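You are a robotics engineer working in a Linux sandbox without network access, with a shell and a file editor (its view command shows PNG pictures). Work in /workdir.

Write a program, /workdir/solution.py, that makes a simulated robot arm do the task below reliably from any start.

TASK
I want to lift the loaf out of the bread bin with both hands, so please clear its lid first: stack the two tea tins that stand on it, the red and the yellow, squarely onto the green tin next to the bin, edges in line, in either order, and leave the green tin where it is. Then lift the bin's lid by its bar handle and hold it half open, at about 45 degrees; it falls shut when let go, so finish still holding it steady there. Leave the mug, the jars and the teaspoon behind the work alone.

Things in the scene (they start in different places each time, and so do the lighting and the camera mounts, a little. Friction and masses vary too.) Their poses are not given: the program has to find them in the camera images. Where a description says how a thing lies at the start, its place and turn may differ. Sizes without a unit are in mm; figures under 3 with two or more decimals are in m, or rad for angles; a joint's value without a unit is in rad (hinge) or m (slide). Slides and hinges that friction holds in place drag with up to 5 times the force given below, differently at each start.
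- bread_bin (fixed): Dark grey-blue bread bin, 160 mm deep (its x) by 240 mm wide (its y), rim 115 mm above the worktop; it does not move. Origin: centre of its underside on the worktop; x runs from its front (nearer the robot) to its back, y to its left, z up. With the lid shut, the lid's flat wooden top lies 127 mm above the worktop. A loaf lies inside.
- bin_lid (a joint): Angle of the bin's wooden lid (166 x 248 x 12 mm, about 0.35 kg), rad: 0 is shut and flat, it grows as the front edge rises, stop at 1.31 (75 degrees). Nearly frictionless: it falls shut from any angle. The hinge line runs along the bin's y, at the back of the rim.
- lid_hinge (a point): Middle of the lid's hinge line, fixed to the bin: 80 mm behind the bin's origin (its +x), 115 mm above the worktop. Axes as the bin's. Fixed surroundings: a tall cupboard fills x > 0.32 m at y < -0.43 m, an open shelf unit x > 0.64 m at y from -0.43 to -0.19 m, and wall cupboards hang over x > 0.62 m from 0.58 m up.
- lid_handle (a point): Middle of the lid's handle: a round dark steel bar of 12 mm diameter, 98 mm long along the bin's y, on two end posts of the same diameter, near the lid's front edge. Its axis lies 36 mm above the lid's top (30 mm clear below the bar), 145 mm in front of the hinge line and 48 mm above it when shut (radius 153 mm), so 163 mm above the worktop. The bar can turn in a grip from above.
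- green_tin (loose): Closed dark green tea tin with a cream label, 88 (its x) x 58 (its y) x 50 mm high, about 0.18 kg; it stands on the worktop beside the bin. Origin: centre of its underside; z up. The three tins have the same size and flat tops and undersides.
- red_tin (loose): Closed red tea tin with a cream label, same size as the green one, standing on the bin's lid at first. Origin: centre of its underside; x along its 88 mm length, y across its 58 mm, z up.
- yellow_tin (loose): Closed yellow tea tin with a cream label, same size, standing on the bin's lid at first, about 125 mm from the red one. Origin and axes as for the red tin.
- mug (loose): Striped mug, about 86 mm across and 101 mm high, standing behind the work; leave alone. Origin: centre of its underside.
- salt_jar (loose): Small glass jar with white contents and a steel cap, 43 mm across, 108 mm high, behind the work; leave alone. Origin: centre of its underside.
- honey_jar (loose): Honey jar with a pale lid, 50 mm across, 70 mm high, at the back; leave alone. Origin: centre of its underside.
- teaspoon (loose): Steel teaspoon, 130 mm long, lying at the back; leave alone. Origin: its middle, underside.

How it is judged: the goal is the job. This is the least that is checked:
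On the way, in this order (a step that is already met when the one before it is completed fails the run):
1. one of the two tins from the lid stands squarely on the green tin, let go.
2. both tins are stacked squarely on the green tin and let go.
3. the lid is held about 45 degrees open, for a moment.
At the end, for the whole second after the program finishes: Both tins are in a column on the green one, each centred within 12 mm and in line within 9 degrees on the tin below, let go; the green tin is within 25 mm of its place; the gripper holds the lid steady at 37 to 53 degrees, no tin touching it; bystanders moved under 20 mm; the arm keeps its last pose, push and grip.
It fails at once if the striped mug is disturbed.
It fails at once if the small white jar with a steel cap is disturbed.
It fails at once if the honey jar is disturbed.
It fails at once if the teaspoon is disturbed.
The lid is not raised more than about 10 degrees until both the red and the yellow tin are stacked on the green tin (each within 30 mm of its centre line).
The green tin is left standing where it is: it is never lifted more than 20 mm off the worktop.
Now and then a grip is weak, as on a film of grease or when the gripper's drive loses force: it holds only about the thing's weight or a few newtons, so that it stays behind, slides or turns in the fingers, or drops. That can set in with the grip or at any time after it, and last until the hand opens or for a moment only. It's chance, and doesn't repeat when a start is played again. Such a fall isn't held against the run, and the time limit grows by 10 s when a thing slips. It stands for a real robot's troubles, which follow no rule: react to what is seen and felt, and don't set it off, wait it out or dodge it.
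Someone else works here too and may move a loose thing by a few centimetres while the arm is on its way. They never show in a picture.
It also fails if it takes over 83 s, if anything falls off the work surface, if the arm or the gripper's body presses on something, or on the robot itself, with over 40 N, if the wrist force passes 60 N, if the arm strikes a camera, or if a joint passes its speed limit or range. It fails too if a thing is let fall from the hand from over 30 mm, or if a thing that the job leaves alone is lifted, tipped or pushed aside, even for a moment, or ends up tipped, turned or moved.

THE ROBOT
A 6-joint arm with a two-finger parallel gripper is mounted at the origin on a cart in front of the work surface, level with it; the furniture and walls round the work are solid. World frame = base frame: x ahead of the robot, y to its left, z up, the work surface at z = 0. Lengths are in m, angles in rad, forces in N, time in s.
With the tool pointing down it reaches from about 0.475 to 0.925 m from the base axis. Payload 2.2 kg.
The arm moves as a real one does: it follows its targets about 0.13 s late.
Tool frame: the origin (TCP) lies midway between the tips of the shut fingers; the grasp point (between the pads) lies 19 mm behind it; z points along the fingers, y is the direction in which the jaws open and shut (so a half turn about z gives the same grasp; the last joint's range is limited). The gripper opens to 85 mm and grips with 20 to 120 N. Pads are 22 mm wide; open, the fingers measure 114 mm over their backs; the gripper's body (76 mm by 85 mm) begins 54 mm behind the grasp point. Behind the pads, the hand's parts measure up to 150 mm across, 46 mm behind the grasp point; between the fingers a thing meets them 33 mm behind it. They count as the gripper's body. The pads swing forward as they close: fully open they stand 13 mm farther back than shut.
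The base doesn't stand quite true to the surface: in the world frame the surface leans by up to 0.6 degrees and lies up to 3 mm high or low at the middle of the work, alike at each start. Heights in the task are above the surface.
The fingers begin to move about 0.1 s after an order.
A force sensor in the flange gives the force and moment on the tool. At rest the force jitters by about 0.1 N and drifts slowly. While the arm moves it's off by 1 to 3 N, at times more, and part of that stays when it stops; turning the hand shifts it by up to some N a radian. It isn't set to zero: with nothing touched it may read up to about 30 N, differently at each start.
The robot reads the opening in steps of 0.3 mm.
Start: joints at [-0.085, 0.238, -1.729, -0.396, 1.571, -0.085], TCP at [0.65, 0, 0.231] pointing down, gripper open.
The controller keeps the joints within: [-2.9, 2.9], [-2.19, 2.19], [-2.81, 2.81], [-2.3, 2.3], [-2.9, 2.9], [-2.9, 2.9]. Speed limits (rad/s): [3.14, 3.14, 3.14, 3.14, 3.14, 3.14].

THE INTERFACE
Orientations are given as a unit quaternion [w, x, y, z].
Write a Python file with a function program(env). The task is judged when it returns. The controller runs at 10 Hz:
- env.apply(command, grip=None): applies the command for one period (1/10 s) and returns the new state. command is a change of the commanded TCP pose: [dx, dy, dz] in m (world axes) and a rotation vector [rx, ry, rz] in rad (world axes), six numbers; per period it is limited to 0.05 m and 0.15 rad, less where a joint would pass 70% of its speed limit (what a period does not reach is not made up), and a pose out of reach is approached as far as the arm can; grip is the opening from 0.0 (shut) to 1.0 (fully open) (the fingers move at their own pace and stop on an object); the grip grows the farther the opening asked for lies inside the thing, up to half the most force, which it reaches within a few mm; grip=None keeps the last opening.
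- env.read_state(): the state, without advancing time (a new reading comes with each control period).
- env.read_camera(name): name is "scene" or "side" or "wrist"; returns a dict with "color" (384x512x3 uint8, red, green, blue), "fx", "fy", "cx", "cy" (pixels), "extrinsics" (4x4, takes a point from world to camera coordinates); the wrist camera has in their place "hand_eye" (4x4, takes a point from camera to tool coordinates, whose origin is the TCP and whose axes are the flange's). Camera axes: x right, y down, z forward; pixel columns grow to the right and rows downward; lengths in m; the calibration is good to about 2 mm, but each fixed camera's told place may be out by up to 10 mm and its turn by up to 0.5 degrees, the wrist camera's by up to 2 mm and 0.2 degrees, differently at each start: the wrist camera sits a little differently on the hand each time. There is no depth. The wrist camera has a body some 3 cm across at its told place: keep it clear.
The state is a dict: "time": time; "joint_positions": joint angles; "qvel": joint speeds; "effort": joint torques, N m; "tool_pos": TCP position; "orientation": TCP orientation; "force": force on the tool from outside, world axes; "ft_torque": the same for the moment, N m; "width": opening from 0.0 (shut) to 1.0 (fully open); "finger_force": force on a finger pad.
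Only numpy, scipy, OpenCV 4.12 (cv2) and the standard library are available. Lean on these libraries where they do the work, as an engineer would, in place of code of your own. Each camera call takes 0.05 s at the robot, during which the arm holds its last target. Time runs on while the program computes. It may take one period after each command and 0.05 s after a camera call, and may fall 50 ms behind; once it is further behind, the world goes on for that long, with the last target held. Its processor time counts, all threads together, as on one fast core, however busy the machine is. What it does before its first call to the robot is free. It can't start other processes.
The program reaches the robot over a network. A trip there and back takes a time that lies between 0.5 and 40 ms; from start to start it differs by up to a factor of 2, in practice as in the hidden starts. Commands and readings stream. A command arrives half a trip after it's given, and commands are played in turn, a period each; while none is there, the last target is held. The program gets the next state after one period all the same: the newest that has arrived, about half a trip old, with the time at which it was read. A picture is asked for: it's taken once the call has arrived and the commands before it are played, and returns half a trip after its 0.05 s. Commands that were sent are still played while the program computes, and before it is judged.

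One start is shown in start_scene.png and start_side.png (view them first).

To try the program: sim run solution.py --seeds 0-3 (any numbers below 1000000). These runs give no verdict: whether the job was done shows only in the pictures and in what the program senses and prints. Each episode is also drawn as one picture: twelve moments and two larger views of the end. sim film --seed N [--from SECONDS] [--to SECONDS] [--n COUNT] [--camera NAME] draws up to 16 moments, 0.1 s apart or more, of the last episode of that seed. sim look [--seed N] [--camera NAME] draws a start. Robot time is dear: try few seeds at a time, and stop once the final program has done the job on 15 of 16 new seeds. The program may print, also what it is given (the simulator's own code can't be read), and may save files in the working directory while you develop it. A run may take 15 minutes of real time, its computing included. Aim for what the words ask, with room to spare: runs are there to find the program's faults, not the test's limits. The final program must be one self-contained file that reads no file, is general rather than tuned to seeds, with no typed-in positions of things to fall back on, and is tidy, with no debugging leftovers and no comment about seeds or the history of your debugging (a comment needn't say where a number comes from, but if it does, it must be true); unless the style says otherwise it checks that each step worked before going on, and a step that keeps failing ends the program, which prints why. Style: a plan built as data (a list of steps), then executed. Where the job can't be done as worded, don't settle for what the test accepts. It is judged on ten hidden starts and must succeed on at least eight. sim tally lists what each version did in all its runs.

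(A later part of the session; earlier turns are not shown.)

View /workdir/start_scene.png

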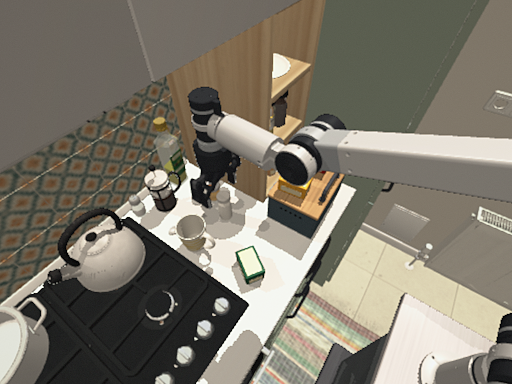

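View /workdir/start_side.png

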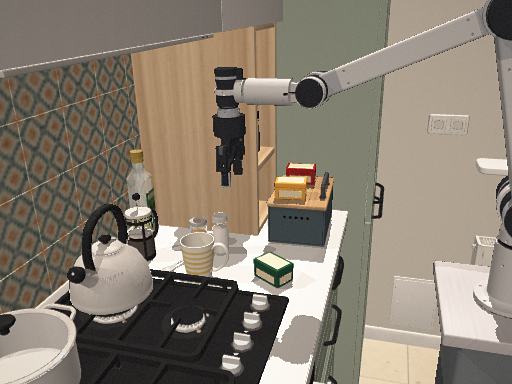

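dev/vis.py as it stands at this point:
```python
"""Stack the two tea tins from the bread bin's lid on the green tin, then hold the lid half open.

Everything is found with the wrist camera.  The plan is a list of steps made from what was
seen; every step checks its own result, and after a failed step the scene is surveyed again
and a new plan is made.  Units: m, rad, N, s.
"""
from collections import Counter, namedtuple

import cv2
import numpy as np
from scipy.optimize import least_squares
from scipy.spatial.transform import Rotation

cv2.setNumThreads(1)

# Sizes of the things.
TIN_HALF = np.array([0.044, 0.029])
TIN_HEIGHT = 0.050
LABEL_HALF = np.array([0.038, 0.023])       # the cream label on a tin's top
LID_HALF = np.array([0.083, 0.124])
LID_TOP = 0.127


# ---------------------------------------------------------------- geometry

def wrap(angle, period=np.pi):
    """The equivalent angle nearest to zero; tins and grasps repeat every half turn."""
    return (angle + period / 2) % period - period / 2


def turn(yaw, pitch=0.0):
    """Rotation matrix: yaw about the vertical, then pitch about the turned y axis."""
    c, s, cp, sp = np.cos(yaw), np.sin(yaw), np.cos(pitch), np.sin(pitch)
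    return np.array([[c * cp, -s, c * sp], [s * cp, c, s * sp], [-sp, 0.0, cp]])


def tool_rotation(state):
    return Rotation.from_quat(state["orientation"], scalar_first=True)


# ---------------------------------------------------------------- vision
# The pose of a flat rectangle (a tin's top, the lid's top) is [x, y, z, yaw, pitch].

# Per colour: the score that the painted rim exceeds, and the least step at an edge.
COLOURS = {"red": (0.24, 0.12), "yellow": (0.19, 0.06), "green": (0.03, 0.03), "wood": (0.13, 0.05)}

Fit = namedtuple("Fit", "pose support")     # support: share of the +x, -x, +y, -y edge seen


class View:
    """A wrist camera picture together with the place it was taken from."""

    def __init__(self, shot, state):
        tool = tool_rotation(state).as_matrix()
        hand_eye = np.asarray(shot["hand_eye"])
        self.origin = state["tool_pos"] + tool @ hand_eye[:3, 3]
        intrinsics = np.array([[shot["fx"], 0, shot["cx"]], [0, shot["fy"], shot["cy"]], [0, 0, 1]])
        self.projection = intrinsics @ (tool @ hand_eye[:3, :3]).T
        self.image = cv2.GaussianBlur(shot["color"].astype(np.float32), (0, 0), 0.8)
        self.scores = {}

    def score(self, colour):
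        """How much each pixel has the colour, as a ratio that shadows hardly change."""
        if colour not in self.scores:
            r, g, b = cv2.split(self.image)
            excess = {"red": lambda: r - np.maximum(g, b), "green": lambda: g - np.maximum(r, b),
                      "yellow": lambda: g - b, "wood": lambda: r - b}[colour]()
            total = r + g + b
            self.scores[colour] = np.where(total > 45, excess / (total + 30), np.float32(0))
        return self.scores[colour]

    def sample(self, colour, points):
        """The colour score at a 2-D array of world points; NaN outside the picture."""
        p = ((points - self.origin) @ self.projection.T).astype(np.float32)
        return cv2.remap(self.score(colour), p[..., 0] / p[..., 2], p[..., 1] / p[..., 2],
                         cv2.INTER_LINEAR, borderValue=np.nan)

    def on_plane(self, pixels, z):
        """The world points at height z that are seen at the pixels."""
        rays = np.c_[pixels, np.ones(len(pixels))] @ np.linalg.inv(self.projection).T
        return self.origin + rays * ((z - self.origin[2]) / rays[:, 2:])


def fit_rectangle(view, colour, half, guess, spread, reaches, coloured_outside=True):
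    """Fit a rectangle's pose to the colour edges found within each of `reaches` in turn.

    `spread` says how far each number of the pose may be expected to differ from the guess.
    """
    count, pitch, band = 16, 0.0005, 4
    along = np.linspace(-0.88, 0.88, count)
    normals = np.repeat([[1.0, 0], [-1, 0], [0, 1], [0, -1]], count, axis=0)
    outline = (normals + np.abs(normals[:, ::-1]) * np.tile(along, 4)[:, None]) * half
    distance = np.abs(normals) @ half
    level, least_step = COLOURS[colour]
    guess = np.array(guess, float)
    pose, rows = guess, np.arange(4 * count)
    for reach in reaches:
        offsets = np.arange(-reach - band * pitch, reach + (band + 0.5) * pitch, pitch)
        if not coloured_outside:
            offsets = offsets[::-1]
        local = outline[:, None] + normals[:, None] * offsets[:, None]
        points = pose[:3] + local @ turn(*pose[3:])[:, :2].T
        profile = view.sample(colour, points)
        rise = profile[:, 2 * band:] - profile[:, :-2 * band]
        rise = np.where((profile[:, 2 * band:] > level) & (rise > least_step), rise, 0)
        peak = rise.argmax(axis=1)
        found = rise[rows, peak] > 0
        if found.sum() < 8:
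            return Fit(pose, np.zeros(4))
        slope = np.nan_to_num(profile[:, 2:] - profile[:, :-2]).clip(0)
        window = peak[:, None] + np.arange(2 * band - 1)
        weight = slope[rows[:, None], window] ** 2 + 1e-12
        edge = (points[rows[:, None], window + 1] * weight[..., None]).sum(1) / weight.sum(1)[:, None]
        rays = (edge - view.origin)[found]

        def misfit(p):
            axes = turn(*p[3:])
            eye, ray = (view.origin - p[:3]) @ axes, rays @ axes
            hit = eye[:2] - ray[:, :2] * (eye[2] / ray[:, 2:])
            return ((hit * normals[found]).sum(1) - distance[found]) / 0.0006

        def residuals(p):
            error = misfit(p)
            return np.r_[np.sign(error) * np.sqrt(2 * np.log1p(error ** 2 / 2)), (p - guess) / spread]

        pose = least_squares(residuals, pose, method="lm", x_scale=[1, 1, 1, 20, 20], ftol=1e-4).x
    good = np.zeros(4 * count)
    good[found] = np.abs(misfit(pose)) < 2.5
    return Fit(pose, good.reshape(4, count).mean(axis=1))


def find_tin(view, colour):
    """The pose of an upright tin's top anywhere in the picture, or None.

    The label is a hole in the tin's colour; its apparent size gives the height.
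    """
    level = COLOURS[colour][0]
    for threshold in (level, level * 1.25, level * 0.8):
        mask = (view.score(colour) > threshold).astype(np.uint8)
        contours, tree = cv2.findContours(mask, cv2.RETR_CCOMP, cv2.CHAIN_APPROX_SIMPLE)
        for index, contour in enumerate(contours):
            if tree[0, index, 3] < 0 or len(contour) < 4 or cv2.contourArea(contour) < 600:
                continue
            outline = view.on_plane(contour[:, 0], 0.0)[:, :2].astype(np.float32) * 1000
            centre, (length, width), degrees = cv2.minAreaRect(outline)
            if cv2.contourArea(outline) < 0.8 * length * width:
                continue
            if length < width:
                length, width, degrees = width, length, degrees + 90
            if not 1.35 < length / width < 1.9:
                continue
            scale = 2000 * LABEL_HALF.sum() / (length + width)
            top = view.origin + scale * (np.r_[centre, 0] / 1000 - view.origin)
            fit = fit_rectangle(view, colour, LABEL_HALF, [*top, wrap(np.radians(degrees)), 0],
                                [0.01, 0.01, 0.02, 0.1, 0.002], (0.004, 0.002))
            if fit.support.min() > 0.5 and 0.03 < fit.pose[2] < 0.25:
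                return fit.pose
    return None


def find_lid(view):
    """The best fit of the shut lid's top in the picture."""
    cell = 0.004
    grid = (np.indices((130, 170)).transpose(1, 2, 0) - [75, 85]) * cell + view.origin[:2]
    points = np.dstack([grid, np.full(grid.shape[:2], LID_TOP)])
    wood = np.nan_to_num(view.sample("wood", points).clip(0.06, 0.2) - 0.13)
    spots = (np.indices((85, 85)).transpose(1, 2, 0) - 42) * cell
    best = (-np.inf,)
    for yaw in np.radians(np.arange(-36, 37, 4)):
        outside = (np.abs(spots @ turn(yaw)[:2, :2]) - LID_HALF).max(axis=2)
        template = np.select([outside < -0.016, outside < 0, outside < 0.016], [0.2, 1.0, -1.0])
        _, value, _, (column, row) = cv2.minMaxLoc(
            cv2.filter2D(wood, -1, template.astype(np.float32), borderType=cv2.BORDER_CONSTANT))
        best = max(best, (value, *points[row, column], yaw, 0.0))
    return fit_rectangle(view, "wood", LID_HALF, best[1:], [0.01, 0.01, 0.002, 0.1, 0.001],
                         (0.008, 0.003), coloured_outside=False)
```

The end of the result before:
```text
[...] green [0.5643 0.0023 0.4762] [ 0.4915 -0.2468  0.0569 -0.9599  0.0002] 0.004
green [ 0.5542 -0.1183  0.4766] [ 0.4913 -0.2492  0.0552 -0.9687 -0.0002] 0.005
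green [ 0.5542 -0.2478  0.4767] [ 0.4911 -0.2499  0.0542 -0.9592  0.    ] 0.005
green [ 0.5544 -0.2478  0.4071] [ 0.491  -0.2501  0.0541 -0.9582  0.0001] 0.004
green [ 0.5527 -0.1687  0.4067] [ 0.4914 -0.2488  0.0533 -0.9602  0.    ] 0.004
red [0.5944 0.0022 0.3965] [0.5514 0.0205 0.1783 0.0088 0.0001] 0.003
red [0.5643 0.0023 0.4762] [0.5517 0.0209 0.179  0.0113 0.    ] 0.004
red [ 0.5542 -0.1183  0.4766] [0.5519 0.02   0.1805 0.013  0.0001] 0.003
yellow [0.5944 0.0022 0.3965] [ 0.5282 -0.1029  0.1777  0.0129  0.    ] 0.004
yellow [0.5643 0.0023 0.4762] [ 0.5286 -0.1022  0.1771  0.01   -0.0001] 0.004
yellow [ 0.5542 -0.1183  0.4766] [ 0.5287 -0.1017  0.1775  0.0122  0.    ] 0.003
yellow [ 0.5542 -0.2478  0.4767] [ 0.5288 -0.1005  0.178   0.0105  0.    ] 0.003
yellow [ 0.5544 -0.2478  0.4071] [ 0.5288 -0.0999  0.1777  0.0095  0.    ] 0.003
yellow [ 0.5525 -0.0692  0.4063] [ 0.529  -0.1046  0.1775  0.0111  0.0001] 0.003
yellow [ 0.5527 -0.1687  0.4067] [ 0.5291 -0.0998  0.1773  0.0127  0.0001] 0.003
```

```bash
cd /workdir; cp dev/vis.py solution.py; python3 - <<'E'
s=open('solution.py').read()
s=s.replace('''LID_TOP = 0.127
''','''LID_TOP = 0.127
BAR_DIAMETER = 0.012
BAR_HEIGHT = 0.163
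BAR_FROM_HINGE = np.array([-0.145, 0.0, 0.048])     # with the lid shut, in the bin's axes
HINGE_FROM_LID_CENTRE = 0.083
LID_GOAL = np.radians(45)

# Fixed furniture as boxes (lowest corner, highest corner): tall cupboard, shelf unit, wall cupboards.
FURNITURE = [((0.32, -2, -1), (2, -0.43, 2)), ((0.64, -0.43, -1), (2, -0.19, 2)), ((0.62, -2, 0.58), (2, 2, 2))]

# The hand.
MAX_OPENING = 0.085
# Spheres (x, y, height above the TCP, radius) round the camera, knuckles, fingers and wrist.
HAND = np.array([[0.071, 0, 0.143, 0.022], [0, 0.057, 0.065, 0.018], [0, -0.057, 0.065, 0.018],
                 [0, 0.044, 0.02, 0.013], [0, -0.044, 0.02, 0.013], [0, 0, 0.25, 0.04]])
LAST_JOINT_LIMIT = 2.75
TIN_GRIP_DEPTH = 0.038      # of the TCP below a tin's top
BAR_GRIP_DEPTH = 0.018      # of the TCP below the bar's axis

# Motion.
PERIOD = 0.1
TRAVEL_Z = 0.215            # the empty hand clears everything on the worktop at this height
CARRY_Z = 0.187             # and so does a tin with its underside at this height
SURVEY_SPOTS = [(0.49, -0.02, 0.32), (0.48, -0.25, 0.32), (0.52, -0.13, 0.32)]
MAX_FAILURES = 4            # of one step


class StepFailed(Exception):
    """A step did not have the result it was meant to have."""
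''')
s+='''

def track_tin(view, colour, expected):
    """The pose of a tin's top near the expected one, though a held tin may hide its rear half."""
    best = None
    for shifts in ([0], np.arange(-0.048, 0.05, 0.016)):
        for shift in ((x, y, 0, 0, 0) for x in shifts for y in shifts):
            fit = fit_rectangle(view, colour, LABEL_HALF, expected + shift,
                                [0.01, 0.01, 0.002, 0.2, 0.001], (0.010, 0.003))
            cornered = fit.support[:2].max() > 0.6 and fit.support[2:].min() > 0.15
            if cornered and (best is None or fit.support.sum() > best.support.sum()):
                best = fit
        if best:
            return best.pose
    return None


# ---------------------------------------------------------------- the arm

class Arm:
    """Moves the hand, always pointing down, and keeps track of the commanded pose."""

    def __init__(self, env):
        self.env = env
        self.state = env.read_state()
        self.adopt_measured_pose()

    def adopt_measured_pose(self):
        self.pos = np.array(self.state["tool_pos"])
        self.rotation = tool_rotation(self.state)

    @property
    def yaw(self):
        x_axis = self.rotation.apply([1, 0, 0])
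        return np.arctan2(x_axis[1], x_axis[0])

    @property
    def opening(self):
        return self.state["width"] * MAX_OPENING

    def command(self, pos, yaw, opening=None):
        rotation = Rotation.from_euler("xz", [np.pi, yaw])
        change = np.r_[pos - self.pos, (rotation * self.rotation.inv()).as_rotvec()]
        self.state = self.env.apply(change, None if opening is None else opening / MAX_OPENING)
        self.pos, self.rotation = np.array(pos), rotation

    def wait(self, periods, opening=None):
        """Stand still; returns the mean force meanwhile."""
        forces = []
        for _ in range(periods):
            self.command(self.pos, self.yaw, opening)
            forces.append(self.state["force"])
        return np.mean(forces, axis=0)

    def turn_to(self, yaw, goal):
        """The angle through which to turn to reach a yaw within the last joint's range."""
        heading, goal_heading = np.arctan2(self.pos[1], self.pos[0]), np.arctan2(goal[1], goal[0])
        return (goal_heading + wrap(yaw - goal_heading, 2 * np.pi)
                - heading - wrap(self.yaw - heading, 2 * np.pi))

    def move(self, goal, yaw=None, speed=0.22, opening=None, max_force=25.0):
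        """Move smoothly in a straight line; on meeting something, back off and fail."""
        start, start_yaw, goal = self.pos, self.yaw, np.array(goal, float)
        angle = 0.0 if yaw is None else self.turn_to(yaw, goal)
        distance = np.linalg.norm(goal - start)
        seconds = max(distance / speed, abs(angle) / 0.9, np.sqrt(distance / 0.2), 0.2)
        shares = (1 - np.cos(np.linspace(0, np.pi, int(np.ceil(seconds / PERIOD)) + 1))) / 2
        free_force = self.state["force"]
        for index in range(1, len(shares)):
            self.command(start + (goal - start) * shares[index], start_yaw + angle * shares[index], opening)
            if np.linalg.norm(self.state["force"] - free_force) > max_force + 10 * abs(angle) * shares[index]:
                for share in shares[max(index - 6, 0):index][::-2]:
                    self.command(start + (goal - start) * share, start_yaw + angle * share)
                raise StepFailed("the hand met something on its way")
            free_force = free_force + (self.state["force"] - free_force) * 0.1

    def settle(self):
        """Wait until the arm is at rest, clear of everything."""
        self.wait(3)
        for _ in range(5):
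            if np.abs(self.state["qvel"]).max() < 0.015:
                break
            self.wait(1)
        if (np.linalg.norm(self.state["tool_pos"] - self.pos) > 0.003
                or (tool_rotation(self.state) * self.rotation.inv()).magnitude() > 0.008):
            self.wait(3)
            self.adopt_measured_pose()

    def rise(self, z, **options):
        if z > self.pos[2] + 0.001:
            self.move([*self.pos[:2], z], **options)

    def travel(self, goal, yaw, opening=None):
        """Go to a pose with the empty hand, over the top of everything."""
        self.rise(TRAVEL_Z)
        self.move([*goal[:2], max(goal[2], TRAVEL_Z)], yaw, opening=opening)
        if goal[2] < TRAVEL_Z:
            self.move(goal, speed=0.12)

    def touch_down(self, lowest_z):
        """Creep down until something bears the hand; False if nothing has by lowest_z."""
        self.wait(2)
        free = self.wait(2)[2]
        while self.pos[2] > lowest_z:
            self.command(self.pos - [0, 0, 0.001], self.yaw)
            if self.state["force"][2] - free > 4.0:
                self.command(self.pos + [0, 0, 0.0015], self.yaw)
                return True
        return False

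    def grip(self, opening):
        """Move the fingers and wait until they stand still."""
        self.wait(3, opening)
        for _ in range(15):
            before = self.opening
            self.wait(1)
            if abs(self.opening - before) < 0.0005:
                break

    def look(self):
        self.settle()
        shot = self.env.read_camera("wrist")
        return View(shot, self.state)


# ---------------------------------------------------------------- the job

class Job:
    """What is known about the scene, and the steps that act on it."""

    def __init__(self, env):
        self.arm = Arm(env)
        self.tins = {}          # colour: pose of the top, as last seen
        self.lid = None         # pose of the shut lid's top
        self.held = None        # colour of the tin in the hand

    # -- knowledge

    def stands_on(self, colour, base):
        offset = self.tins[colour] - self.tins[base]
        return abs(offset[2] - TIN_HEIGHT) < 0.015 and np.hypot(*offset[:2]) < 0.05

    def stands_squarely_on(self, colour, base):
        offset = self.tins[colour] - self.tins[base]
        return (self.stands_on(colour, base) and np.hypot(*offset[:2]) < 0.007
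                and abs(wrap(offset[3])) < np.radians(5))

    def clearance(self, pos, yaw):
        """The least gap between the hand at a pose and the furniture or the bin."""
        centres = pos + HAND[:, :3] @ turn(yaw).T
        gaps = [np.linalg.norm(centres - centres.clip(low, high), axis=1) for low, high in FURNITURE]
        local = (centres - self.lid[:3]) @ turn(self.lid[3])
        gaps.append(np.linalg.norm(local - local.clip([*-LID_HALF, -1], [*LID_HALF, 0]), axis=1))
        return (np.array(gaps) - HAND[:, 3]).min()

    def choose_yaw(self, pos, yaw):
        """Of the two yaws that give the same grasp at pos, the less turned one that has room."""
        heading = np.arctan2(pos[1], pos[0]) - 0.1
        options = [y for y in (wrap(yaw), wrap(yaw) - np.copysign(np.pi, wrap(yaw)))
                   if abs(wrap(y - heading, 2 * np.pi)) < LAST_JOINT_LIMIT]
        return max(options, key=lambda y: min(self.clearance(pos, y), 0.010) - 0.001 * abs(y))

    def tin_in_hand(self, view):
        """The held tin's pose relative to the TCP, in the hand's level axes."""
        arm = self.arm
        tcp, yaw = arm.state["tool_pos"], arm.yaw
        guess = [*tcp[:2], tcp[2] + TIN_GRIP_DEPTH, yaw, 0]
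        fit = fit_rectangle(view, self.held, LABEL_HALF, guess, [0.02, 0.02, 0.02, 0.02, 0.2],
                            (0.010, 0.005, 0.002))
        if fit.support[0] < 0.6 or fit.support[2:].min() < 0.25:
            raise StepFailed(f"the {self.held} tin is not where it was gripped")
        return np.r_[(fit.pose[:3] - tcp) @ turn(yaw), wrap(fit.pose[3] - yaw), fit.pose[4]]

    # -- steps

    def survey(self):
        """Find the lid and the three tins."""
        arm = self.arm
        arm.rise(TRAVEL_Z)
        if arm.pos[0] > 0.57:
            arm.move([0.55, arm.pos[1], 0.26], opening=MAX_OPENING)
        seen, lids = {}, []
        for spot in sorted(SURVEY_SPOTS[:2], key=lambda s: abs(s[1] - arm.pos[1])) + SURVEY_SPOTS[2:]:
            arm.move(spot, 0.0, opening=MAX_OPENING)
            view = arm.look()
            for colour in ("green", "red", "yellow"):
                pose = find_tin(view, colour)
                if pose is not None:
                    seen[colour] = pose
            self.tins.update(seen)
            if self.lid is None:
                lids.append(find_lid(view))
                if np.sort(lids[-1].support)[1] > 0.5:
                    self.lid = lids[-1].pose
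            missing = [colour for colour in ("green", "red", "yellow") if colour not in seen
                       and not (colour in self.tins and any(self.stands_on(c, colour) for c in self.tins))]
            missing += ["lid"] * (self.lid is None)
            if not missing:
                return
        raise StepFailed("could not find: " + ", ".join(missing))

    def pick(self, colour):
        """Grip a tin across its width and lift it to the carrying height."""
        arm = self.arm
        for _ in range(4):
            top = self.tins[colour]
            yaw = self.choose_yaw(top[:3] - [0, 0, TIN_GRIP_DEPTH], top[3])
            arm.travel(top[:3] + [0, 0, 0.038], yaw, opening=MAX_OPENING)
            view = arm.look()
            seen = find_tin(view, colour)
            seen = track_tin(view, colour, top) if seen is None else seen
            if seen is None:
                raise StepFailed(f"lost sight of the {colour} tin")
            self.tins[colour] = seen
            if np.linalg.norm(seen[:2] - top[:2]) < 0.008:
                break
        else:
            raise StepFailed(f"the {colour} tin does not stay in one place")
        arm.move(seen[:3] + [0, 0, 0.005], yaw + wrap(seen[3] - yaw), speed=0.1)
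        arm.move(seen[:3] - [0, 0, TIN_GRIP_DEPTH], speed=0.05, max_force=10)
        arm.grip(2 * TIN_HALF[1] - 0.012)
        self.held = colour
        if abs(arm.opening - 2 * TIN_HALF[1]) > 0.005:
            raise StepFailed(f"the fingers did not close on the {colour} tin")
        self.tin_in_hand(arm.look())
        arm.rise(arm.pos[2] + 0.012)
        self.tin_in_hand(arm.look())
        arm.rise(CARRY_Z + TIN_HEIGHT - TIN_GRIP_DEPTH)

    def place(self, colour, base):
        """Set the held tin squarely on the base tin and let go."""
        arm = self.arm
        above = [0, 0, TIN_HEIGHT - TIN_GRIP_DEPTH]
        back = 0.03
        for _ in range(4):
            top = self.tins[base]
            yaw = self.choose_yaw(top[:3] + above, top[3])
            arm.move([*(top[:2] - turn(yaw)[:2, 0] * back), arm.pos[2]], yaw)
            view = arm.look()
            in_hand = self.tin_in_hand(view)
            seen = track_tin(view, base, top)
            if seen is None:
                back = 0.07
                continue
            self.tins[base] = seen
            if np.linalg.norm(seen[:2] - top[:2]) < 0.008:
                break
        else:
            raise StepFailed(f"lost sight of the {base} tin")
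        yaw += wrap(seen[3] - yaw) - in_hand[3]
        goal = seen[:3] + [0, 0, TIN_HEIGHT] - turn(yaw) @ in_hand[:3]
        arm.move([*goal[:2], arm.pos[2] - 0.01], yaw)
        arm.move(goal + [0, 0, 0.008], speed=0.1, max_force=10)
        if not arm.touch_down(goal[2] - 0.010):
            raise StepFailed(f"the {colour} tin did not come to rest on the {base} one")
        self.tins[colour] = seen + [0, 0, TIN_HEIGHT, 0, 0]
        arm.grip(2 * TIN_HALF[1] + 0.014)
        self.held = None

    def check_stacked(self, colour, base):
        """Withdraw upwards and see how the tin stands."""
        arm = self.arm
        arm.rise(self.tins[colour][2] + 0.05, speed=0.12)
        seen = find_tin(arm.look(), colour)
        if seen is None:
            raise StepFailed(f"lost sight of the {colour} tin")
        self.tins[colour] = seen
        if not self.stands_squarely_on(colour, base):
            raise StepFailed(f"the {colour} tin does not stand squarely on the {base} one")

    def grip_handle(self):
        """Measure the cleared lid, and grip the middle of its bar from above."""
        arm = self.arm
        arm.travel([self.lid[0] - 0.04, self.lid[1], 0.27], 0.0, opening=MAX_OPENING)
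        fit = find_lid(arm.look())
        if np.sort(fit.support)[1] < 0.6:
            raise StepFailed("could not measure the lid")
        self.lid = fit.pose
        axes = turn(self.lid[3])
        bar = self.lid[:3] + axes @ [HINGE_FROM_LID_CENTRE + BAR_FROM_HINGE[0], 0, BAR_HEIGHT - LID_TOP]
        goal = bar - [0, 0, BAR_GRIP_DEPTH]
        arm.move(goal + [0, 0, 0.045], self.choose_yaw(goal, self.lid[3] + np.pi / 2), opening=0.045)
        arm.settle()
        arm.move(goal, speed=0.06, max_force=10)
        arm.wait(2)
        self.free_force = arm.wait(2)
        arm.grip(0.0)
        self.check_bar_held()

    def check_bar_held(self):
        if abs(self.arm.opening - BAR_DIAMETER) > 0.005:
            raise StepFailed("the bar is not between the fingers")

    def raise_lid(self):
        """Carry the bar round the hinge, giving way to any force along the radius."""
        arm = self.arm
        hinge = arm.pos - turn(self.lid[3]) @ BAR_FROM_HINGE
        stretch = 1.0
        for angle in LID_GOAL * (1 - np.cos(np.linspace(0, np.pi, 36))) / 2:
            radius = turn(self.lid[3], angle) @ BAR_FROM_HINGE
            pull = (arm.state["force"] - self.free_force) @ radius / np.linalg.norm(radius)
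            stretch += 0.0002 * (pull - np.clip(pull, -3, 3))
            arm.command(hinge + stretch * radius, arm.yaw)
            self.check_bar_held()

    def hold_lid(self):
        for _ in range(12):
            self.arm.wait(1)
            self.check_bar_held()

    def let_go(self):
        self.arm.grip(MAX_OPENING)
        self.held = None


Step = namedtuple("Step", "action arguments")


def make_plan(job):
    """The steps that remain, given how the tins stand now."""
    plan, base = [], "green"
    loose = sorted(("red", "yellow"), key=lambda c: np.linalg.norm(job.tins[c][:2] - job.tins["green"][:2]))
    for colour in loose:
        if plan or not job.stands_squarely_on(colour, base):
            plan += [Step(job.pick, (colour,)), Step(job.place, (colour, base)),
                     Step(job.check_stacked, (colour, base))]
        base = colour
    return plan + [Step(job.grip_handle, ()), Step(job.raise_lid, ()), Step(job.hold_lid, ())]


def program(env):
    job = Job(env)
    job.survey()
    for step in make_plan(job):
        name = " ".join([step.action.__name__, *step.arguments])
        try:
            step.action(*step.arguments)
        except StepFailed as failure:
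            print(f"{name} failed: {failure}")
            return
        print(f"{job.arm.state['time']:5.1f} s  {name}")
'''
open('solution.py','w').write(s)
E
cat > dev/wrap.py <<'E'

import pickle as _p, os as _os, time as _t, traceback as _tb
np.set_printoptions(precision=4,suppress=True,linewidth=200)
_program=program
class _Env:
    def __init__(s,e): s.e=e; s.log=[]; s.shots=[]; s.last=None
    def apply(s,c,g=None):
        s.last=s.e.apply(c,g); s.log.append((np.array(c),g,s.last)); return s.last
    def read_state(s): s.last=s.e.read_state(); return s.last
    def read_camera(s,n):
        c=s.e.read_camera(n); s.shots.append((n,c,s.last)); return c
def _spy(o,n,lab=None):
    f=getattr(o,n) if not isinstance(o,dict) else o[n]
    def g(*a,**k):
        r=f(*a,**k)
        if r is not None: print('      ',round(_E.last['time'],1),n,[x for x in a if isinstance(x,str)],r)
        return r
    if isinstance(o,dict): o[n]=g
    else: setattr(o,n,g)
for n in ('find_tin','track_tin','find_lid'): _spy(globals(),n)
_spy(Job,'tin_in_hand')
def program(env):
    global _E
    _E=_Env(env)
    try: _program(_E)
    except Exception: print(_tb.format_exc())
    fn=f'dev/run_{int(_t.time()*1000)%10**8}.pkl'
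    _p.dump((_E.shots,_E.log),open(fn,'wb')); print(fn)
E
cat > dev/go.sh <<'E'
cd /workdir; cat solution.py $2 dev/wrap.py > devrun.py; sim run devrun.py --seeds $1
E
bash dev/go.sh 0-1
```

```text
seed 0: ran (36.89 s)
  peaks (forces smoothed over 0.04 s; joint_speed as a share of its limit): {'wrist_N': 52.58, 'joint_speed': 0.43}
  printed:
           2.1 find_tin ['green'] [ 0.4916 -0.247   0.0572 -0.9616  0.0001]
           2.1 find_tin ['red'] [0.5519 0.0207 0.1792 0.0112 0.    ]
           2.1 find_tin ['yellow'] [ 0.5289 -0.1022  0.1775  0.0113 -0.    ]
           2.1 find_lid [] Fit(pose=array([ 0.5211, -0.0421,  0.124 , -0.0969, -0.    ]), support=array([1.    , 0.4375, 0.6875, 0.8125]))
           3.4 find_tin ['yellow'] [ 0.5277 -0.1021  0.1778  0.0099  0.0005]
           5.6 tin_in_hand [] [-0.0012 -0.0004  0.0363  0.0051  0.0119]
           6.3 tin_in_hand [] [-0.001  -0.0005  0.0365  0.0032  0.0163]
      6.9 s  pick yellow
           8.3 tin_in_hand [] [-0.0011 -0.0005  0.0364  0.0014  0.0114]
           8.3 track_tin ['green'] [ 0.4914 -0.2484  0.0545 -0.9625  0.0002]
     12.4 s  place yellow green
           13.5 find_tin ['yellow'] [ 0.4937 -0.2493  0.1017 -0.9629  0.0004]
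     13.5 s  check_stacked yellow green
           15.8 find_tin ['red'] [0.5511 0.0207 0.1782 0.0099 0.0003]
           18.1 tin_in_hand [] [-0.0014 -0.0004  0.0358  0.0017  0.0222]
           18.7 tin_in_hand [] [-0.0012 -0.0005  0.0359  0.0016  0.0279]
     19.3 s  pick red
           20.8 tin_in_hand [] [-0.0013 -0.0004  0.0357 -0.0013  0.0232]
           20.8 track_tin ['yellow'] [ 0.4943 -0.2497  0.1008 -0.9611  0.0004]
     24.0 s  place red yellow
           25.1 find_tin ['red'] [ 0.4969 -0.2508  0.1534 -0.9602  0.0002]
     25.1 s  check_stacked red yellow
           26.9 find_lid [] Fit(pose=array([ 0.5211, -0.0411,  0.1266, -0.0934, -0.0004]), support=array([1.    , 0.1875, 0.75  , 0.875 ]))
     30.8 s  grip_handle
     34.4 s  raise_lid
     35.6 s  hold_lid
    dev/run_19950529.pkl
seed 1: ran (43.5 s)
  peaks (forces smoothed over 0.04 s; joint_speed as a share of its limit): {'wrist_N': 42.25, 'joint_speed': 0.42}
  printed:
           2.1 find_tin ['green'] [ 0.5851  0.0032  0.0536 -0.532   0.    ]
           2.1 find_tin ['yellow'] [ 0.5215 -0.2156  0.1777 -0.022   0.    ]
           2.1 find_lid [] Fit(pose=array([ 0.5137, -0.2782,  0.1259,  0.0875, -0.    ]), support=array([0.625 , 0.3125, 1.    , 0.    ]))
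           3.6 find_tin ['green'] [ 0.5849  0.0006  0.0554 -0.5303 -0.0001]
           3.6 find_tin ['red'] [ 0.5423 -0.3412  0.1804  0.0386 -0.    ]
           3.6 find_tin ['yellow'] [ 0.5216 -0.2136  0.1778 -0.0224  0.0001]
           3.6 find_lid [] Fit(pose=array([ 0.514 , -0.2808,  0.1287,  0.0874,  0.0001]), support=array([1.    , 0.4375, 0.9375, 1.    ]))
           5.2 find_tin ['yellow'] [ 0.5206 -0.2138  0.1777 -0.0193  0.0005]
           7.4 tin_in_hand [] [-0.0011  0.0017  0.0371 -0.0003  0.0101]
           8.1 tin_in_hand [] [-0.001   0.0017  0.0369 -0.0003  0.0122]
      8.7 s  pick yellow
           10.9 tin_in_hand [] [-0.0012  0.0019  0.037  -0.0002  0.0077]
           10.9 track_tin ['green'] [ 0.5858  0.0036  0.0537 -0.5339 -0.0001]
     15.1 s  place yellow green
           16.2 find_tin ['yellow'] [ 0.5881  0.0052  0.0982 -0.5306  0.0004]
     16.2 s  check_stacked yellow green
           20.1 find_tin ['red'] [ 0.5459 -0.344   0.1805  0.039  -0.0004]
           22.4 tin_in_hand [] [ 0.0001  0.0015  0.0368 -0.0003  0.0198]
           23.0 tin_in_hand [] [-0.      0.0016  0.0368  0.0001  0.0162]
     23.6 s  pick red
           27.1 tin_in_hand [] [ 0.      0.0016  0.0369 -0.0048  0.0177]
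           27.1 track_tin ['yellow'] [ 0.589   0.005   0.0967 -0.5354  0.0004]
     30.2 s  place red yellow
           31.3 find_tin ['red'] [ 0.5915  0.0067  0.1497 -0.5335  0.0003]
     31.3 s  check_stacked red yellow
           33.6 find_lid [] Fit(pose=array([ 0.514 , -0.2809,  0.1285,  0.0891,  0.0001]), support=array([1.   , 0.375, 1.   , 1.   ]))
     37.4 s  grip_handle
     41.0 s  raise_lid
     42.2 s  hold_lid
    dev/run_19951253.pkl
seed 0 drawn, picture: /workdir/pics/film_4_0.png
seed 1 drawn, picture: /workdir/pics/film_4_1.png
2 run
```

View /workdir/pics/film_4_1.png

```bash
cd /workdir; cat > dev/show.py <<'E'
import sys,pickle,numpy as np,cv2
np.set_printoptions(precision=4,suppress=True,linewidth=200)
sh,log=pickle.load(open(sys.argv[1],'rb'))
I=[]
for n,c,s in sh:
    im=np.ascontiguousarray(c['color'][...,::-1]);cv2.putText(im,f"{s['time']:.1f}",(5,20),0,.7,(0,255,255),2);I.append(cv2.resize(im,(400,300),interpolation=cv2.INTER_AREA))
while len(I)%5: I.append(I[0]*0)
cv2.imwrite('m.png',np.vstack([np.hstack(I[k:k+5]) for k in range(0,len(I),5)]))
for a in sys.argv[2:]:
    t0,t1=map(float,a.split(':'))
    for c,g,s in log:
        if t0<=s['time']<=t1: print(f"{s['time']:.2f}",(c[:3]*1000).round(1),(s['tool_pos']*1000).round(1),s['force'].round(1),round(s['width']*85,1),round(s['finger_force'],1))
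    print()
E
python3 dev/show.py dev/run_19950529.pkl 4.6:6 10.5:12.6 22.8:24.2 29.3:36
```

View /workdir/m.png

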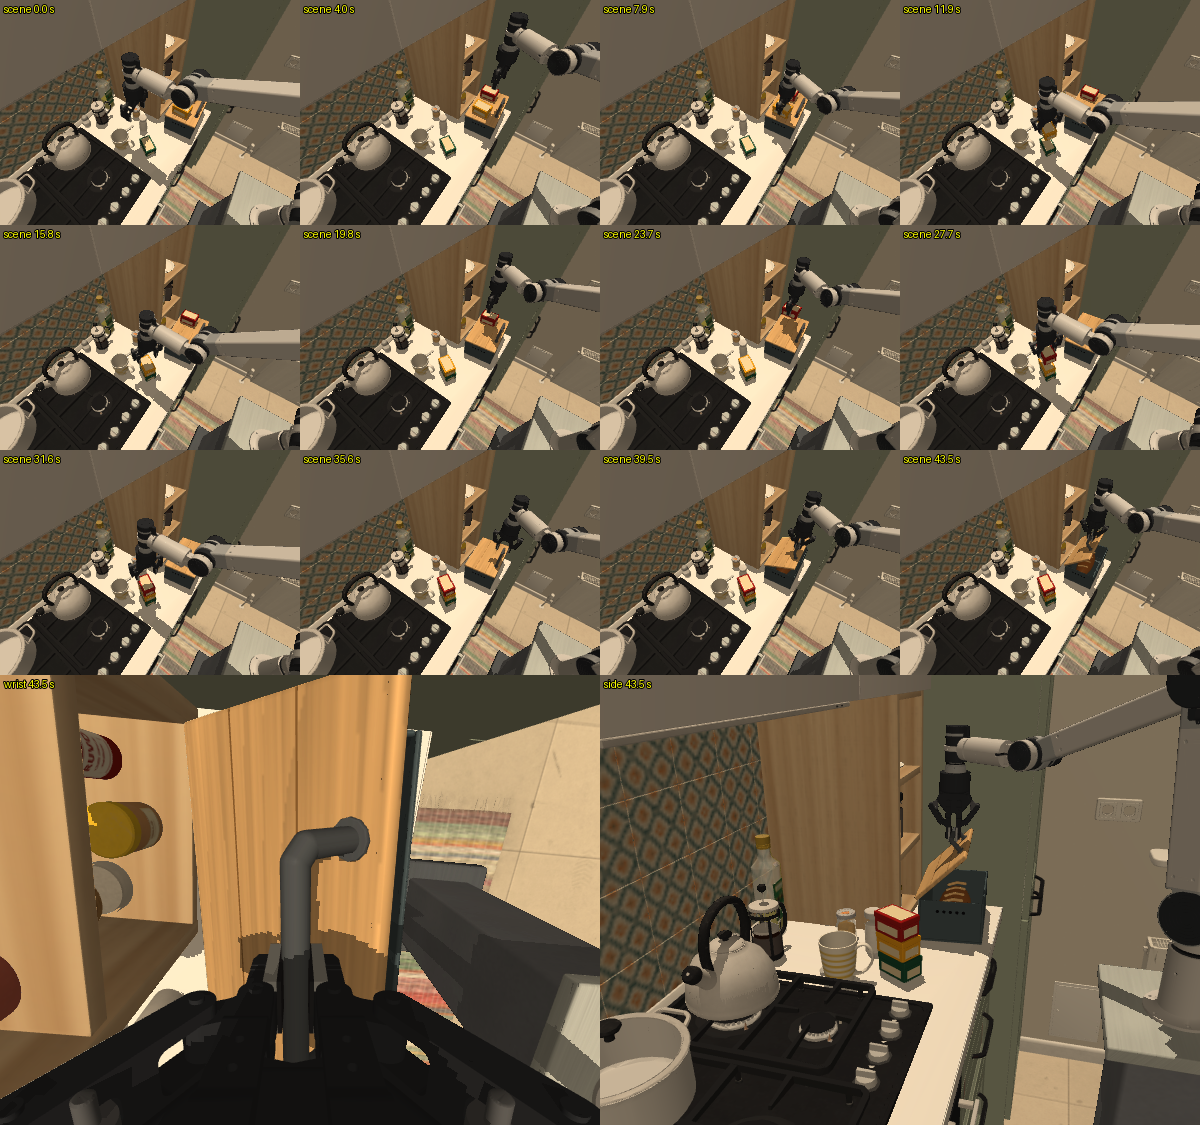

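```text
4.64 [ 0.   0.  -5.7] [ 527.8 -102.   154.7] [ 2.8  4.7 -8.9] 85.1 0.0
4.74 [ 0.   0.  -3.7] [ 527.7 -102.   148.4] [ 2.5  4.7 -8.9] 85.1 0.0
4.84 [ 0.   0.  -1.3] [ 527.7 -102.   143.7] [ 2.6  5.4 -8.3] 85.1 0.0
4.94 [0. 0. 0.] [ 527.8 -102.   141.2] [ 2.5  5.8 -8.9] 85.1 0.0
5.04 [0. 0. 0.] [ 527.9 -102.1  140.6] [ 2.1  4.9 -8.6] 77.4 0.0
5.14 [0. 0. 0.] [ 527.9 -102.1  140.5] [ 2.2  5.1 -8.8] 63.6 0.0
5.24 [0. 0. 0.] [ 528.4 -101.7  140.9] [ 1.1  6.2 -8. ] 57.2 64.2
5.34 [0. 0. 0.] [ 528.4 -101.7  140.8] [ 3.   5.4 -7. ] 57.2 64.2
5.44 [0. 0. 0.] [ 528.4 -101.7  140.8] [ 2.5  5.8 -6.9] 57.2 64.2
5.54 [0. 0. 0.] [ 528.4 -101.8  140.8] [ 3.   5.5 -7.5] 57.2 64.2
5.64 [0. 0. 0.] [ 528.4 -101.7  140.8] [ 2.9  5.8 -7.3] 57.2 64.2
5.83 [0. 0. 3.] [ 528.3 -101.7  140.8] [ 3.6  5.6 -5.8] 57.2 64.2
5.92 [0. 0. 6.] [ 527.6 -101.6  140.8] [ 4.9  4.8 -4.9] 57.2 64.7

10.59 [ 0.  0. -1.] [ 492.7 -249.2   76.7] [ 9.8  0.1 -9.8] 57.2 64.4
10.69 [ 0.  0. -1.] [ 492.7 -249.2   76.2] [ 9.8  0.1 -9.7] 57.2 64.4
10.79 [ 0.  0. -1.] [ 492.6 -249.1   75.1] [ 8.9 -0.3 -9.8] 57.2 64.4
10.89 [ 0.  0. -1.] [ 492.6 -249.1   74.1] [ 9.3  0.  -9.3] 57.2 64.4
10.99 [ 0.  0. -1.] [ 492.6 -249.1   73.1] [  9.6   0.4 -10.8] 57.2 64.4
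11.09 [ 0.  0. -1.] [ 492.6 -249.1   72.1] [  9.3  -0.1 -10.5] 57.2 64.4
11.19 [ 0.  0. -1.] [ 492.6 -249.1   71. ] [  8.9  -0.  -10.7] 57.2 64.4
11.29 [ 0.  0. -1.] [ 492.6 -249.1   70.1] [  8.4  -0.5 -10.8] 57.2 64.4
11.39 [ 0.  0. -1.] [ 492.6 -249.1   69. ] [  9.    0.  -10.1] 57.2 64.4
11.49 [ 0.  0. -1.] [ 492.6 -249.1   68.1] [  9.    0.1 -10.7] 57.2 64.4
11.59 [ 0.  0. -1.] [ 492.6 -249.1   67.1] [ 9.5  0.5 -9.7] 57.2 64.4
11.69 [ 0.  0. -1.] [ 492.6 -249.1   66.1] [ 9.3 -0.2 -9.7] 57.2 64.4
11.79 [ 0.  0. -1.] [ 493.  -249.4   65.6] [ 9.2  0.6 -7.4] 57.2 64.7
11.89 [ 0.  0. -1.] [ 493.6 -249.7   65.4] [ 9.2  0.8 -3.5] 57.2 65.0
11.99 [0.  0.  1.5] [ 494.2 -250.1   65.4] [8.4 1.5 0.4] 57.2 65.5
12.09 [0. 0. 0.] [ 494.2 -250.1   65.4] [ 8.6  1.3 -0.1] 57.2 65.5
12.19 [0. 0. 0.] [ 493.2 -249.4   64.2] [ 9.4  0.2 -9.7] 65.3 0.0
12.29 [0. 0. 0.] [ 492.9 -249.3   64. ] [ 8.7  0.5 -8.9] 72.0 0.0
12.39 [0. 0. 0.] [ 492.8 -249.2   63.8] [ 9.   0.4 -8.4] 72.0 0.0
12.49 [0.  0.  3.5] [ 492.6 -249.1   63.7] [ 9.7  0.5 -7.9] 72.0 0.0
12.59 [0.  0.  9.8] [ 491.6 -248.4   64. ] [ 9.6  0.6 -9.3] 72.0 0.0

22.89 [ 0.  0. -1.] [ 495.5 -250.5  121.1] [  9.9   0.9 -10. ] 56.9 64.5
22.99 [ 0.  0. -1.] [ 495.5 -250.5  120.1] [  9.5  -0.4 -10. ] 56.9 64.5
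23.09 [ 0.  0. -1.] [ 495.5 -250.5  119.1] [  9.7  -1.  -10.1] 56.9 64.5
23.19 [ 0.  0. -1.] [ 495.6 -250.4  118.1] [  8.5   0.2 -10.6] 56.9 64.5
23.29 [ 0.  0. -1.] [ 495.6 -250.5  117.2] [ 8.5  1.2 -8.4] 56.9 64.7
23.39 [ 0.  0. -1.] [ 496.2 -250.9  117.1] [ 8.3  0.8 -6.6] 56.9 64.9
23.49 [ 0.  0. -1.] [ 496.8 -251.3  117. ] [ 8.3  2.3 -1.6] 56.9 65.5
23.59 [0.  0.  1.5] [ 497.4 -251.6  117. ] [8.4 0.9 0.9] 57.2 65.8
23.69 [0. 0. 0.] [ 497.4 -251.6  116.9] [7.6 0.5 0.4] 57.2 65.8
23.79 [0. 0. 0.] [ 496.3 -250.8  115.5] [ 9.5  0.4 -8.8] 65.3 0.0
23.89 [0. 0. 0.] [ 496.  -250.7  115.2] [ 9.6 -0.2 -9.2] 72.0 0.0
23.99 [0. 0. 0.] [ 495.8 -250.5  115.1] [ 9.5  0.2 -9.2] 72.0 0.0
24.09 [0.  0.  3.3] [ 495.6 -250.5  114.9] [10.1 -0.2 -9.3] 72.0 0.0
24.19 [0.  0.  9.3] [ 494.4 -249.7  114.5] [ 9.7 -0.7 -9.1] 72.0 0.0

29.36 [ 0.   0.  -7.3] [459.7 -35.4 185.8] [-7.9 -1.7 -8. ] 45.1 0.0
29.46 [ 0.   0.  -8.6] [459.6 -35.3 179.7] [-8.2 -1.  -8.5] 45.1 0.0
29.56 [ 0.   0.  -8.6] [459.5 -35.3 171.8] [-8.3 -1.1 -8.6] 45.1 0.0
29.66 [ 0.   0.  -7.3] [459.4 -35.2 163.3] [-7.5 -1.6 -8.3] 45.1 0.0
29.76 [ 0.   0.  -4.9] [459.3 -35.2 155.4] [-8.6 -0.4 -7.8] 45.1 0.0
29.86 [ 0.   0.  -1.7] [459.3 -35.2 149.5] [-7.8 -1.  -8.4] 45.1 0.0
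29.96 [0. 0. 0.] [459.3 -35.2 146.2] [-8.  -0.9 -8.3] 45.1 0.0
30.06 [0. 0. 0.] [459.5 -35.2 145.2] [-7.5 -1.6 -8.1] 45.1 0.0
30.16 [0. 0. 0.] [459.6 -35.3 145.2] [-7.4 -1.4 -8.1] 45.1 0.0
30.26 [0. 0. 0.] [459.6 -35.3 145.2] [-7.6 -1.  -8. ] 45.1 0.0
30.36 [0. 0. 0.] [459.6 -35.2 145.1] [-7.6 -1.7 -8.2] 45.1 0.0
30.46 [0. 0. 0.] [459.6 -35.2 145.1] [-7.3 -1.5 -8. ] 36.7 0.0
30.56 [0. 0. 0.] [459.6 -35.2 145.1] [-7.6 -1.5 -8.2] 21.9 0.0
30.66 [0. 0. 0.] [458.1 -35.1 144.9] [-33.5  -3.2   6.1] 10.4 60.9
30.76 [0. 0. 0.] [458.1 -35.2 144.8] [-38.    1.9  15.9] 10.4 62.5
30.86 [-1.   0.1  0.3] [458.1 -35.1 144.8] [-43.    1.4  21.5] 10.4 63.3
30.96 [-1.1  0.1  0.6] [458.  -35.1 144.9] [-33.1   0.5  13.1] 10.4 62.2
31.06 [-0.6  0.1  1. ] [457.9 -35.1 145. ] [-12.8  -1.   -4.1] 10.4 60.4
31.16 [ 0.3 -0.   1.2] [457.8 -35.1 145.4] [  4.6  -3.6 -17. ] 10.4 59.4
31.26 [ 0.9 -0.1  1.5] [458.  -35.1 146.2] [ 16.2  -5.7 -22.2] 10.4 59.3
31.36 [ 1.4 -0.1  1.8] [458.3 -35.1 147.1] [ 14.7  -5.5 -21.3] 10.4 59.3
31.46 [ 1.6 -0.1  2.2] [458.6 -35.1 147.8] [  9.5  -4.3 -20. ] 10.4 59.4
31.56 [ 1.6 -0.2  2.6] [458.9 -35.1 148.6] [  4.1  -3.4 -18.3] 10.4 59.5
31.66 [ 1.7 -0.2  3. ] [459.2 -35.2 149.8] [ -0.2  -2.4 -17.2] 10.4 59.6
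31.76 [ 1.8 -0.2  3.3] [459.8 -35.2 151.4] [ -4.7  -1.1 -16.4] 10.4 59.8
31.86 [ 1.9 -0.2  3.6] [460.9 -35.3 154.2] [ -9.2  -0.7 -15.1] 10.4 59.9
31.96 [ 2.  -0.2  3.9] [462.6 -35.4 158.2] [-17.4   0.  -13.4] 10.4 60.2
32.06 [ 2.2 -0.2  4.1] [464.4 -35.5 162.1] [-21.5   0.3 -10.2] 10.4 60.4
32.16 [ 2.3 -0.2  4.3] [466.2 -35.7 165.9] [-24.5   0.4  -8.2] 10.4 60.4
32.26 [ 2.5 -0.2  4.4] [468.3 -35.9 170.1] [-27.1   1.   -6.7] 10.4 60.4
32.36 [ 2.6 -0.2  4.5] [470.8 -36.1 174.7] [-27.6   0.9  -5.4] 10.4 60.2
32.46 [ 2.8 -0.3  4.5] [473.7 -36.3 179.6] [-27.8   0.9  -4.9] 10.4 60.0
32.56 [ 3.  -0.3  4.5] [476.8 -36.6 184.6] [-24.4   0.1  -6.1] 10.4 59.5
32.66 [ 3.3 -0.3  4.4] [480.5 -36.9 190.1] [-10.8  -1.2 -15.5] 10.4 58.3
32.76 [ 3.7 -0.3  4. ] [484.4 -37.2 195.4] [ -6.6  -1.8 -18.6] 10.1 58.3
32.86 [ 3.9 -0.4  3.7] [488.7 -37.6 200.5] [-11.9  -0.4 -16.9] 10.1 58.5
32.96 [ 3.8 -0.4  3.6] [493.3 -38.  205.6] [-15.2  -0.2 -11.1] 10.1 58.6
33.06 [ 3.8 -0.4  3.4] [497.6 -38.3 210. ] [-16.1  -0.3 -10.3] 10.1 58.7
33.16 [ 3.8 -0.4  3.1] [501.6 -38.7 213.9] [-14.9   0.3  -9.5] 10.1 58.7
33.26 [ 3.7 -0.3  2.9] [505.5 -39.1 217.5] [-16.9   0.4  -9.3] 10.1 58.4
33.36 [ 3.5 -0.3  2.6] [509.4 -39.4 220.7] [-15.4  -0.2  -8.5] 10.1 58.4
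33.46 [ 3.4 -0.3  2.4] [513.1 -39.8 223.7] [-16.3   0.5  -9.6] 10.1 58.4
33.56 [ 3.2 -0.3  2.1] [516.6 -40.1 226.3] [-17.   -0.7  -7.4] 10.1 58.7
33.66 [ 2.9 -0.3  1.9] [520.  -40.4 228.7] [-15.2  -0.7  -9.4] 10.1 58.3
33.76 [ 2.6 -0.2  1.5] [523.1 -40.7 230.8] [-15.2   0.2 -10. ] 10.1 58.3
33.86 [ 2.2 -0.2  1.3] [525.8 -40.9 232.5] [-15.4  -0.7  -8.7] 10.1 58.4
33.96 [ 1.9 -0.2  1. ] [528.3 -41.1 234. ] [-16.6  -0.6  -7.5] 10.1 58.6
34.06 [ 1.5 -0.1  0.8] [530.4 -41.3 235.3] [-15.8  -0.1  -7.6] 10.1 58.5
34.16 [ 1.1 -0.1  0.6] [532.2 -41.5 236.3] [-15.9  -0.2  -6.8] 10.1 58.6
34.26 [ 0.6 -0.1  0.4] [533.4 -41.6 237. ] [-15.9  -0.7  -7.6] 10.1 58.5
34.36 [ 0.2 -0.   0.1] [534.3 -41.7 237.5] [-14.7  -0.6  -8.1] 10.1 58.5
34.46 [0. 0. 0.] [534.7 -41.7 237.7] [-15.5  -0.8  -8. ] 10.1 58.5
34.56 [0. 0. 0.] [534.8 -41.8 237.8] [-15.9  -0.4  -8.2] 10.1 58.5
34.66 [0. 0. 0.] [534.9 -41.7 237.8] [-15.   -0.4  -8.1] 10.1 58.5
34.76 [0. 0. 0.] [534.9 -41.7 237.8] [-14.7  -0.3  -8. ] 10.1 58.4
34.86 [0. 0. 0.] [534.9 -41.7 237.9] [-14.9  -0.2  -7.8] 10.1 58.4
34.96 [0. 0. 0.] [534.9 -41.8 237.8] [-14.7  -0.7  -8. ] 10.1 58.4
35.06 [0. 0. 0.] [534.9 -41.8 237.9] [-14.9  -0.5  -7.9] 10.1 58.4
35.16 [0. 0. 0.] [534.9 -41.7 237.8] [-14.7  -0.6  -8. ] 10.1 58.4
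35.26 [0. 0. 0.] [534.9 -41.8 237.9] [-14.9  -0.6  -8. ] 10.1 58.4
35.36 [0. 0. 0.] [534.9 -41.7 237.8] [-14.9  -0.4  -8. ] 10.1 58.4
35.46 [0. 0. 0.] [534.9 -41.7 237.9] [-15.1  -0.1  -7.9] 10.1 58.4
35.56 [0. 0. 0.] [534.9 -41.7 237.9] [-15.1  -0.7  -7.9] 10.1 58.4
```

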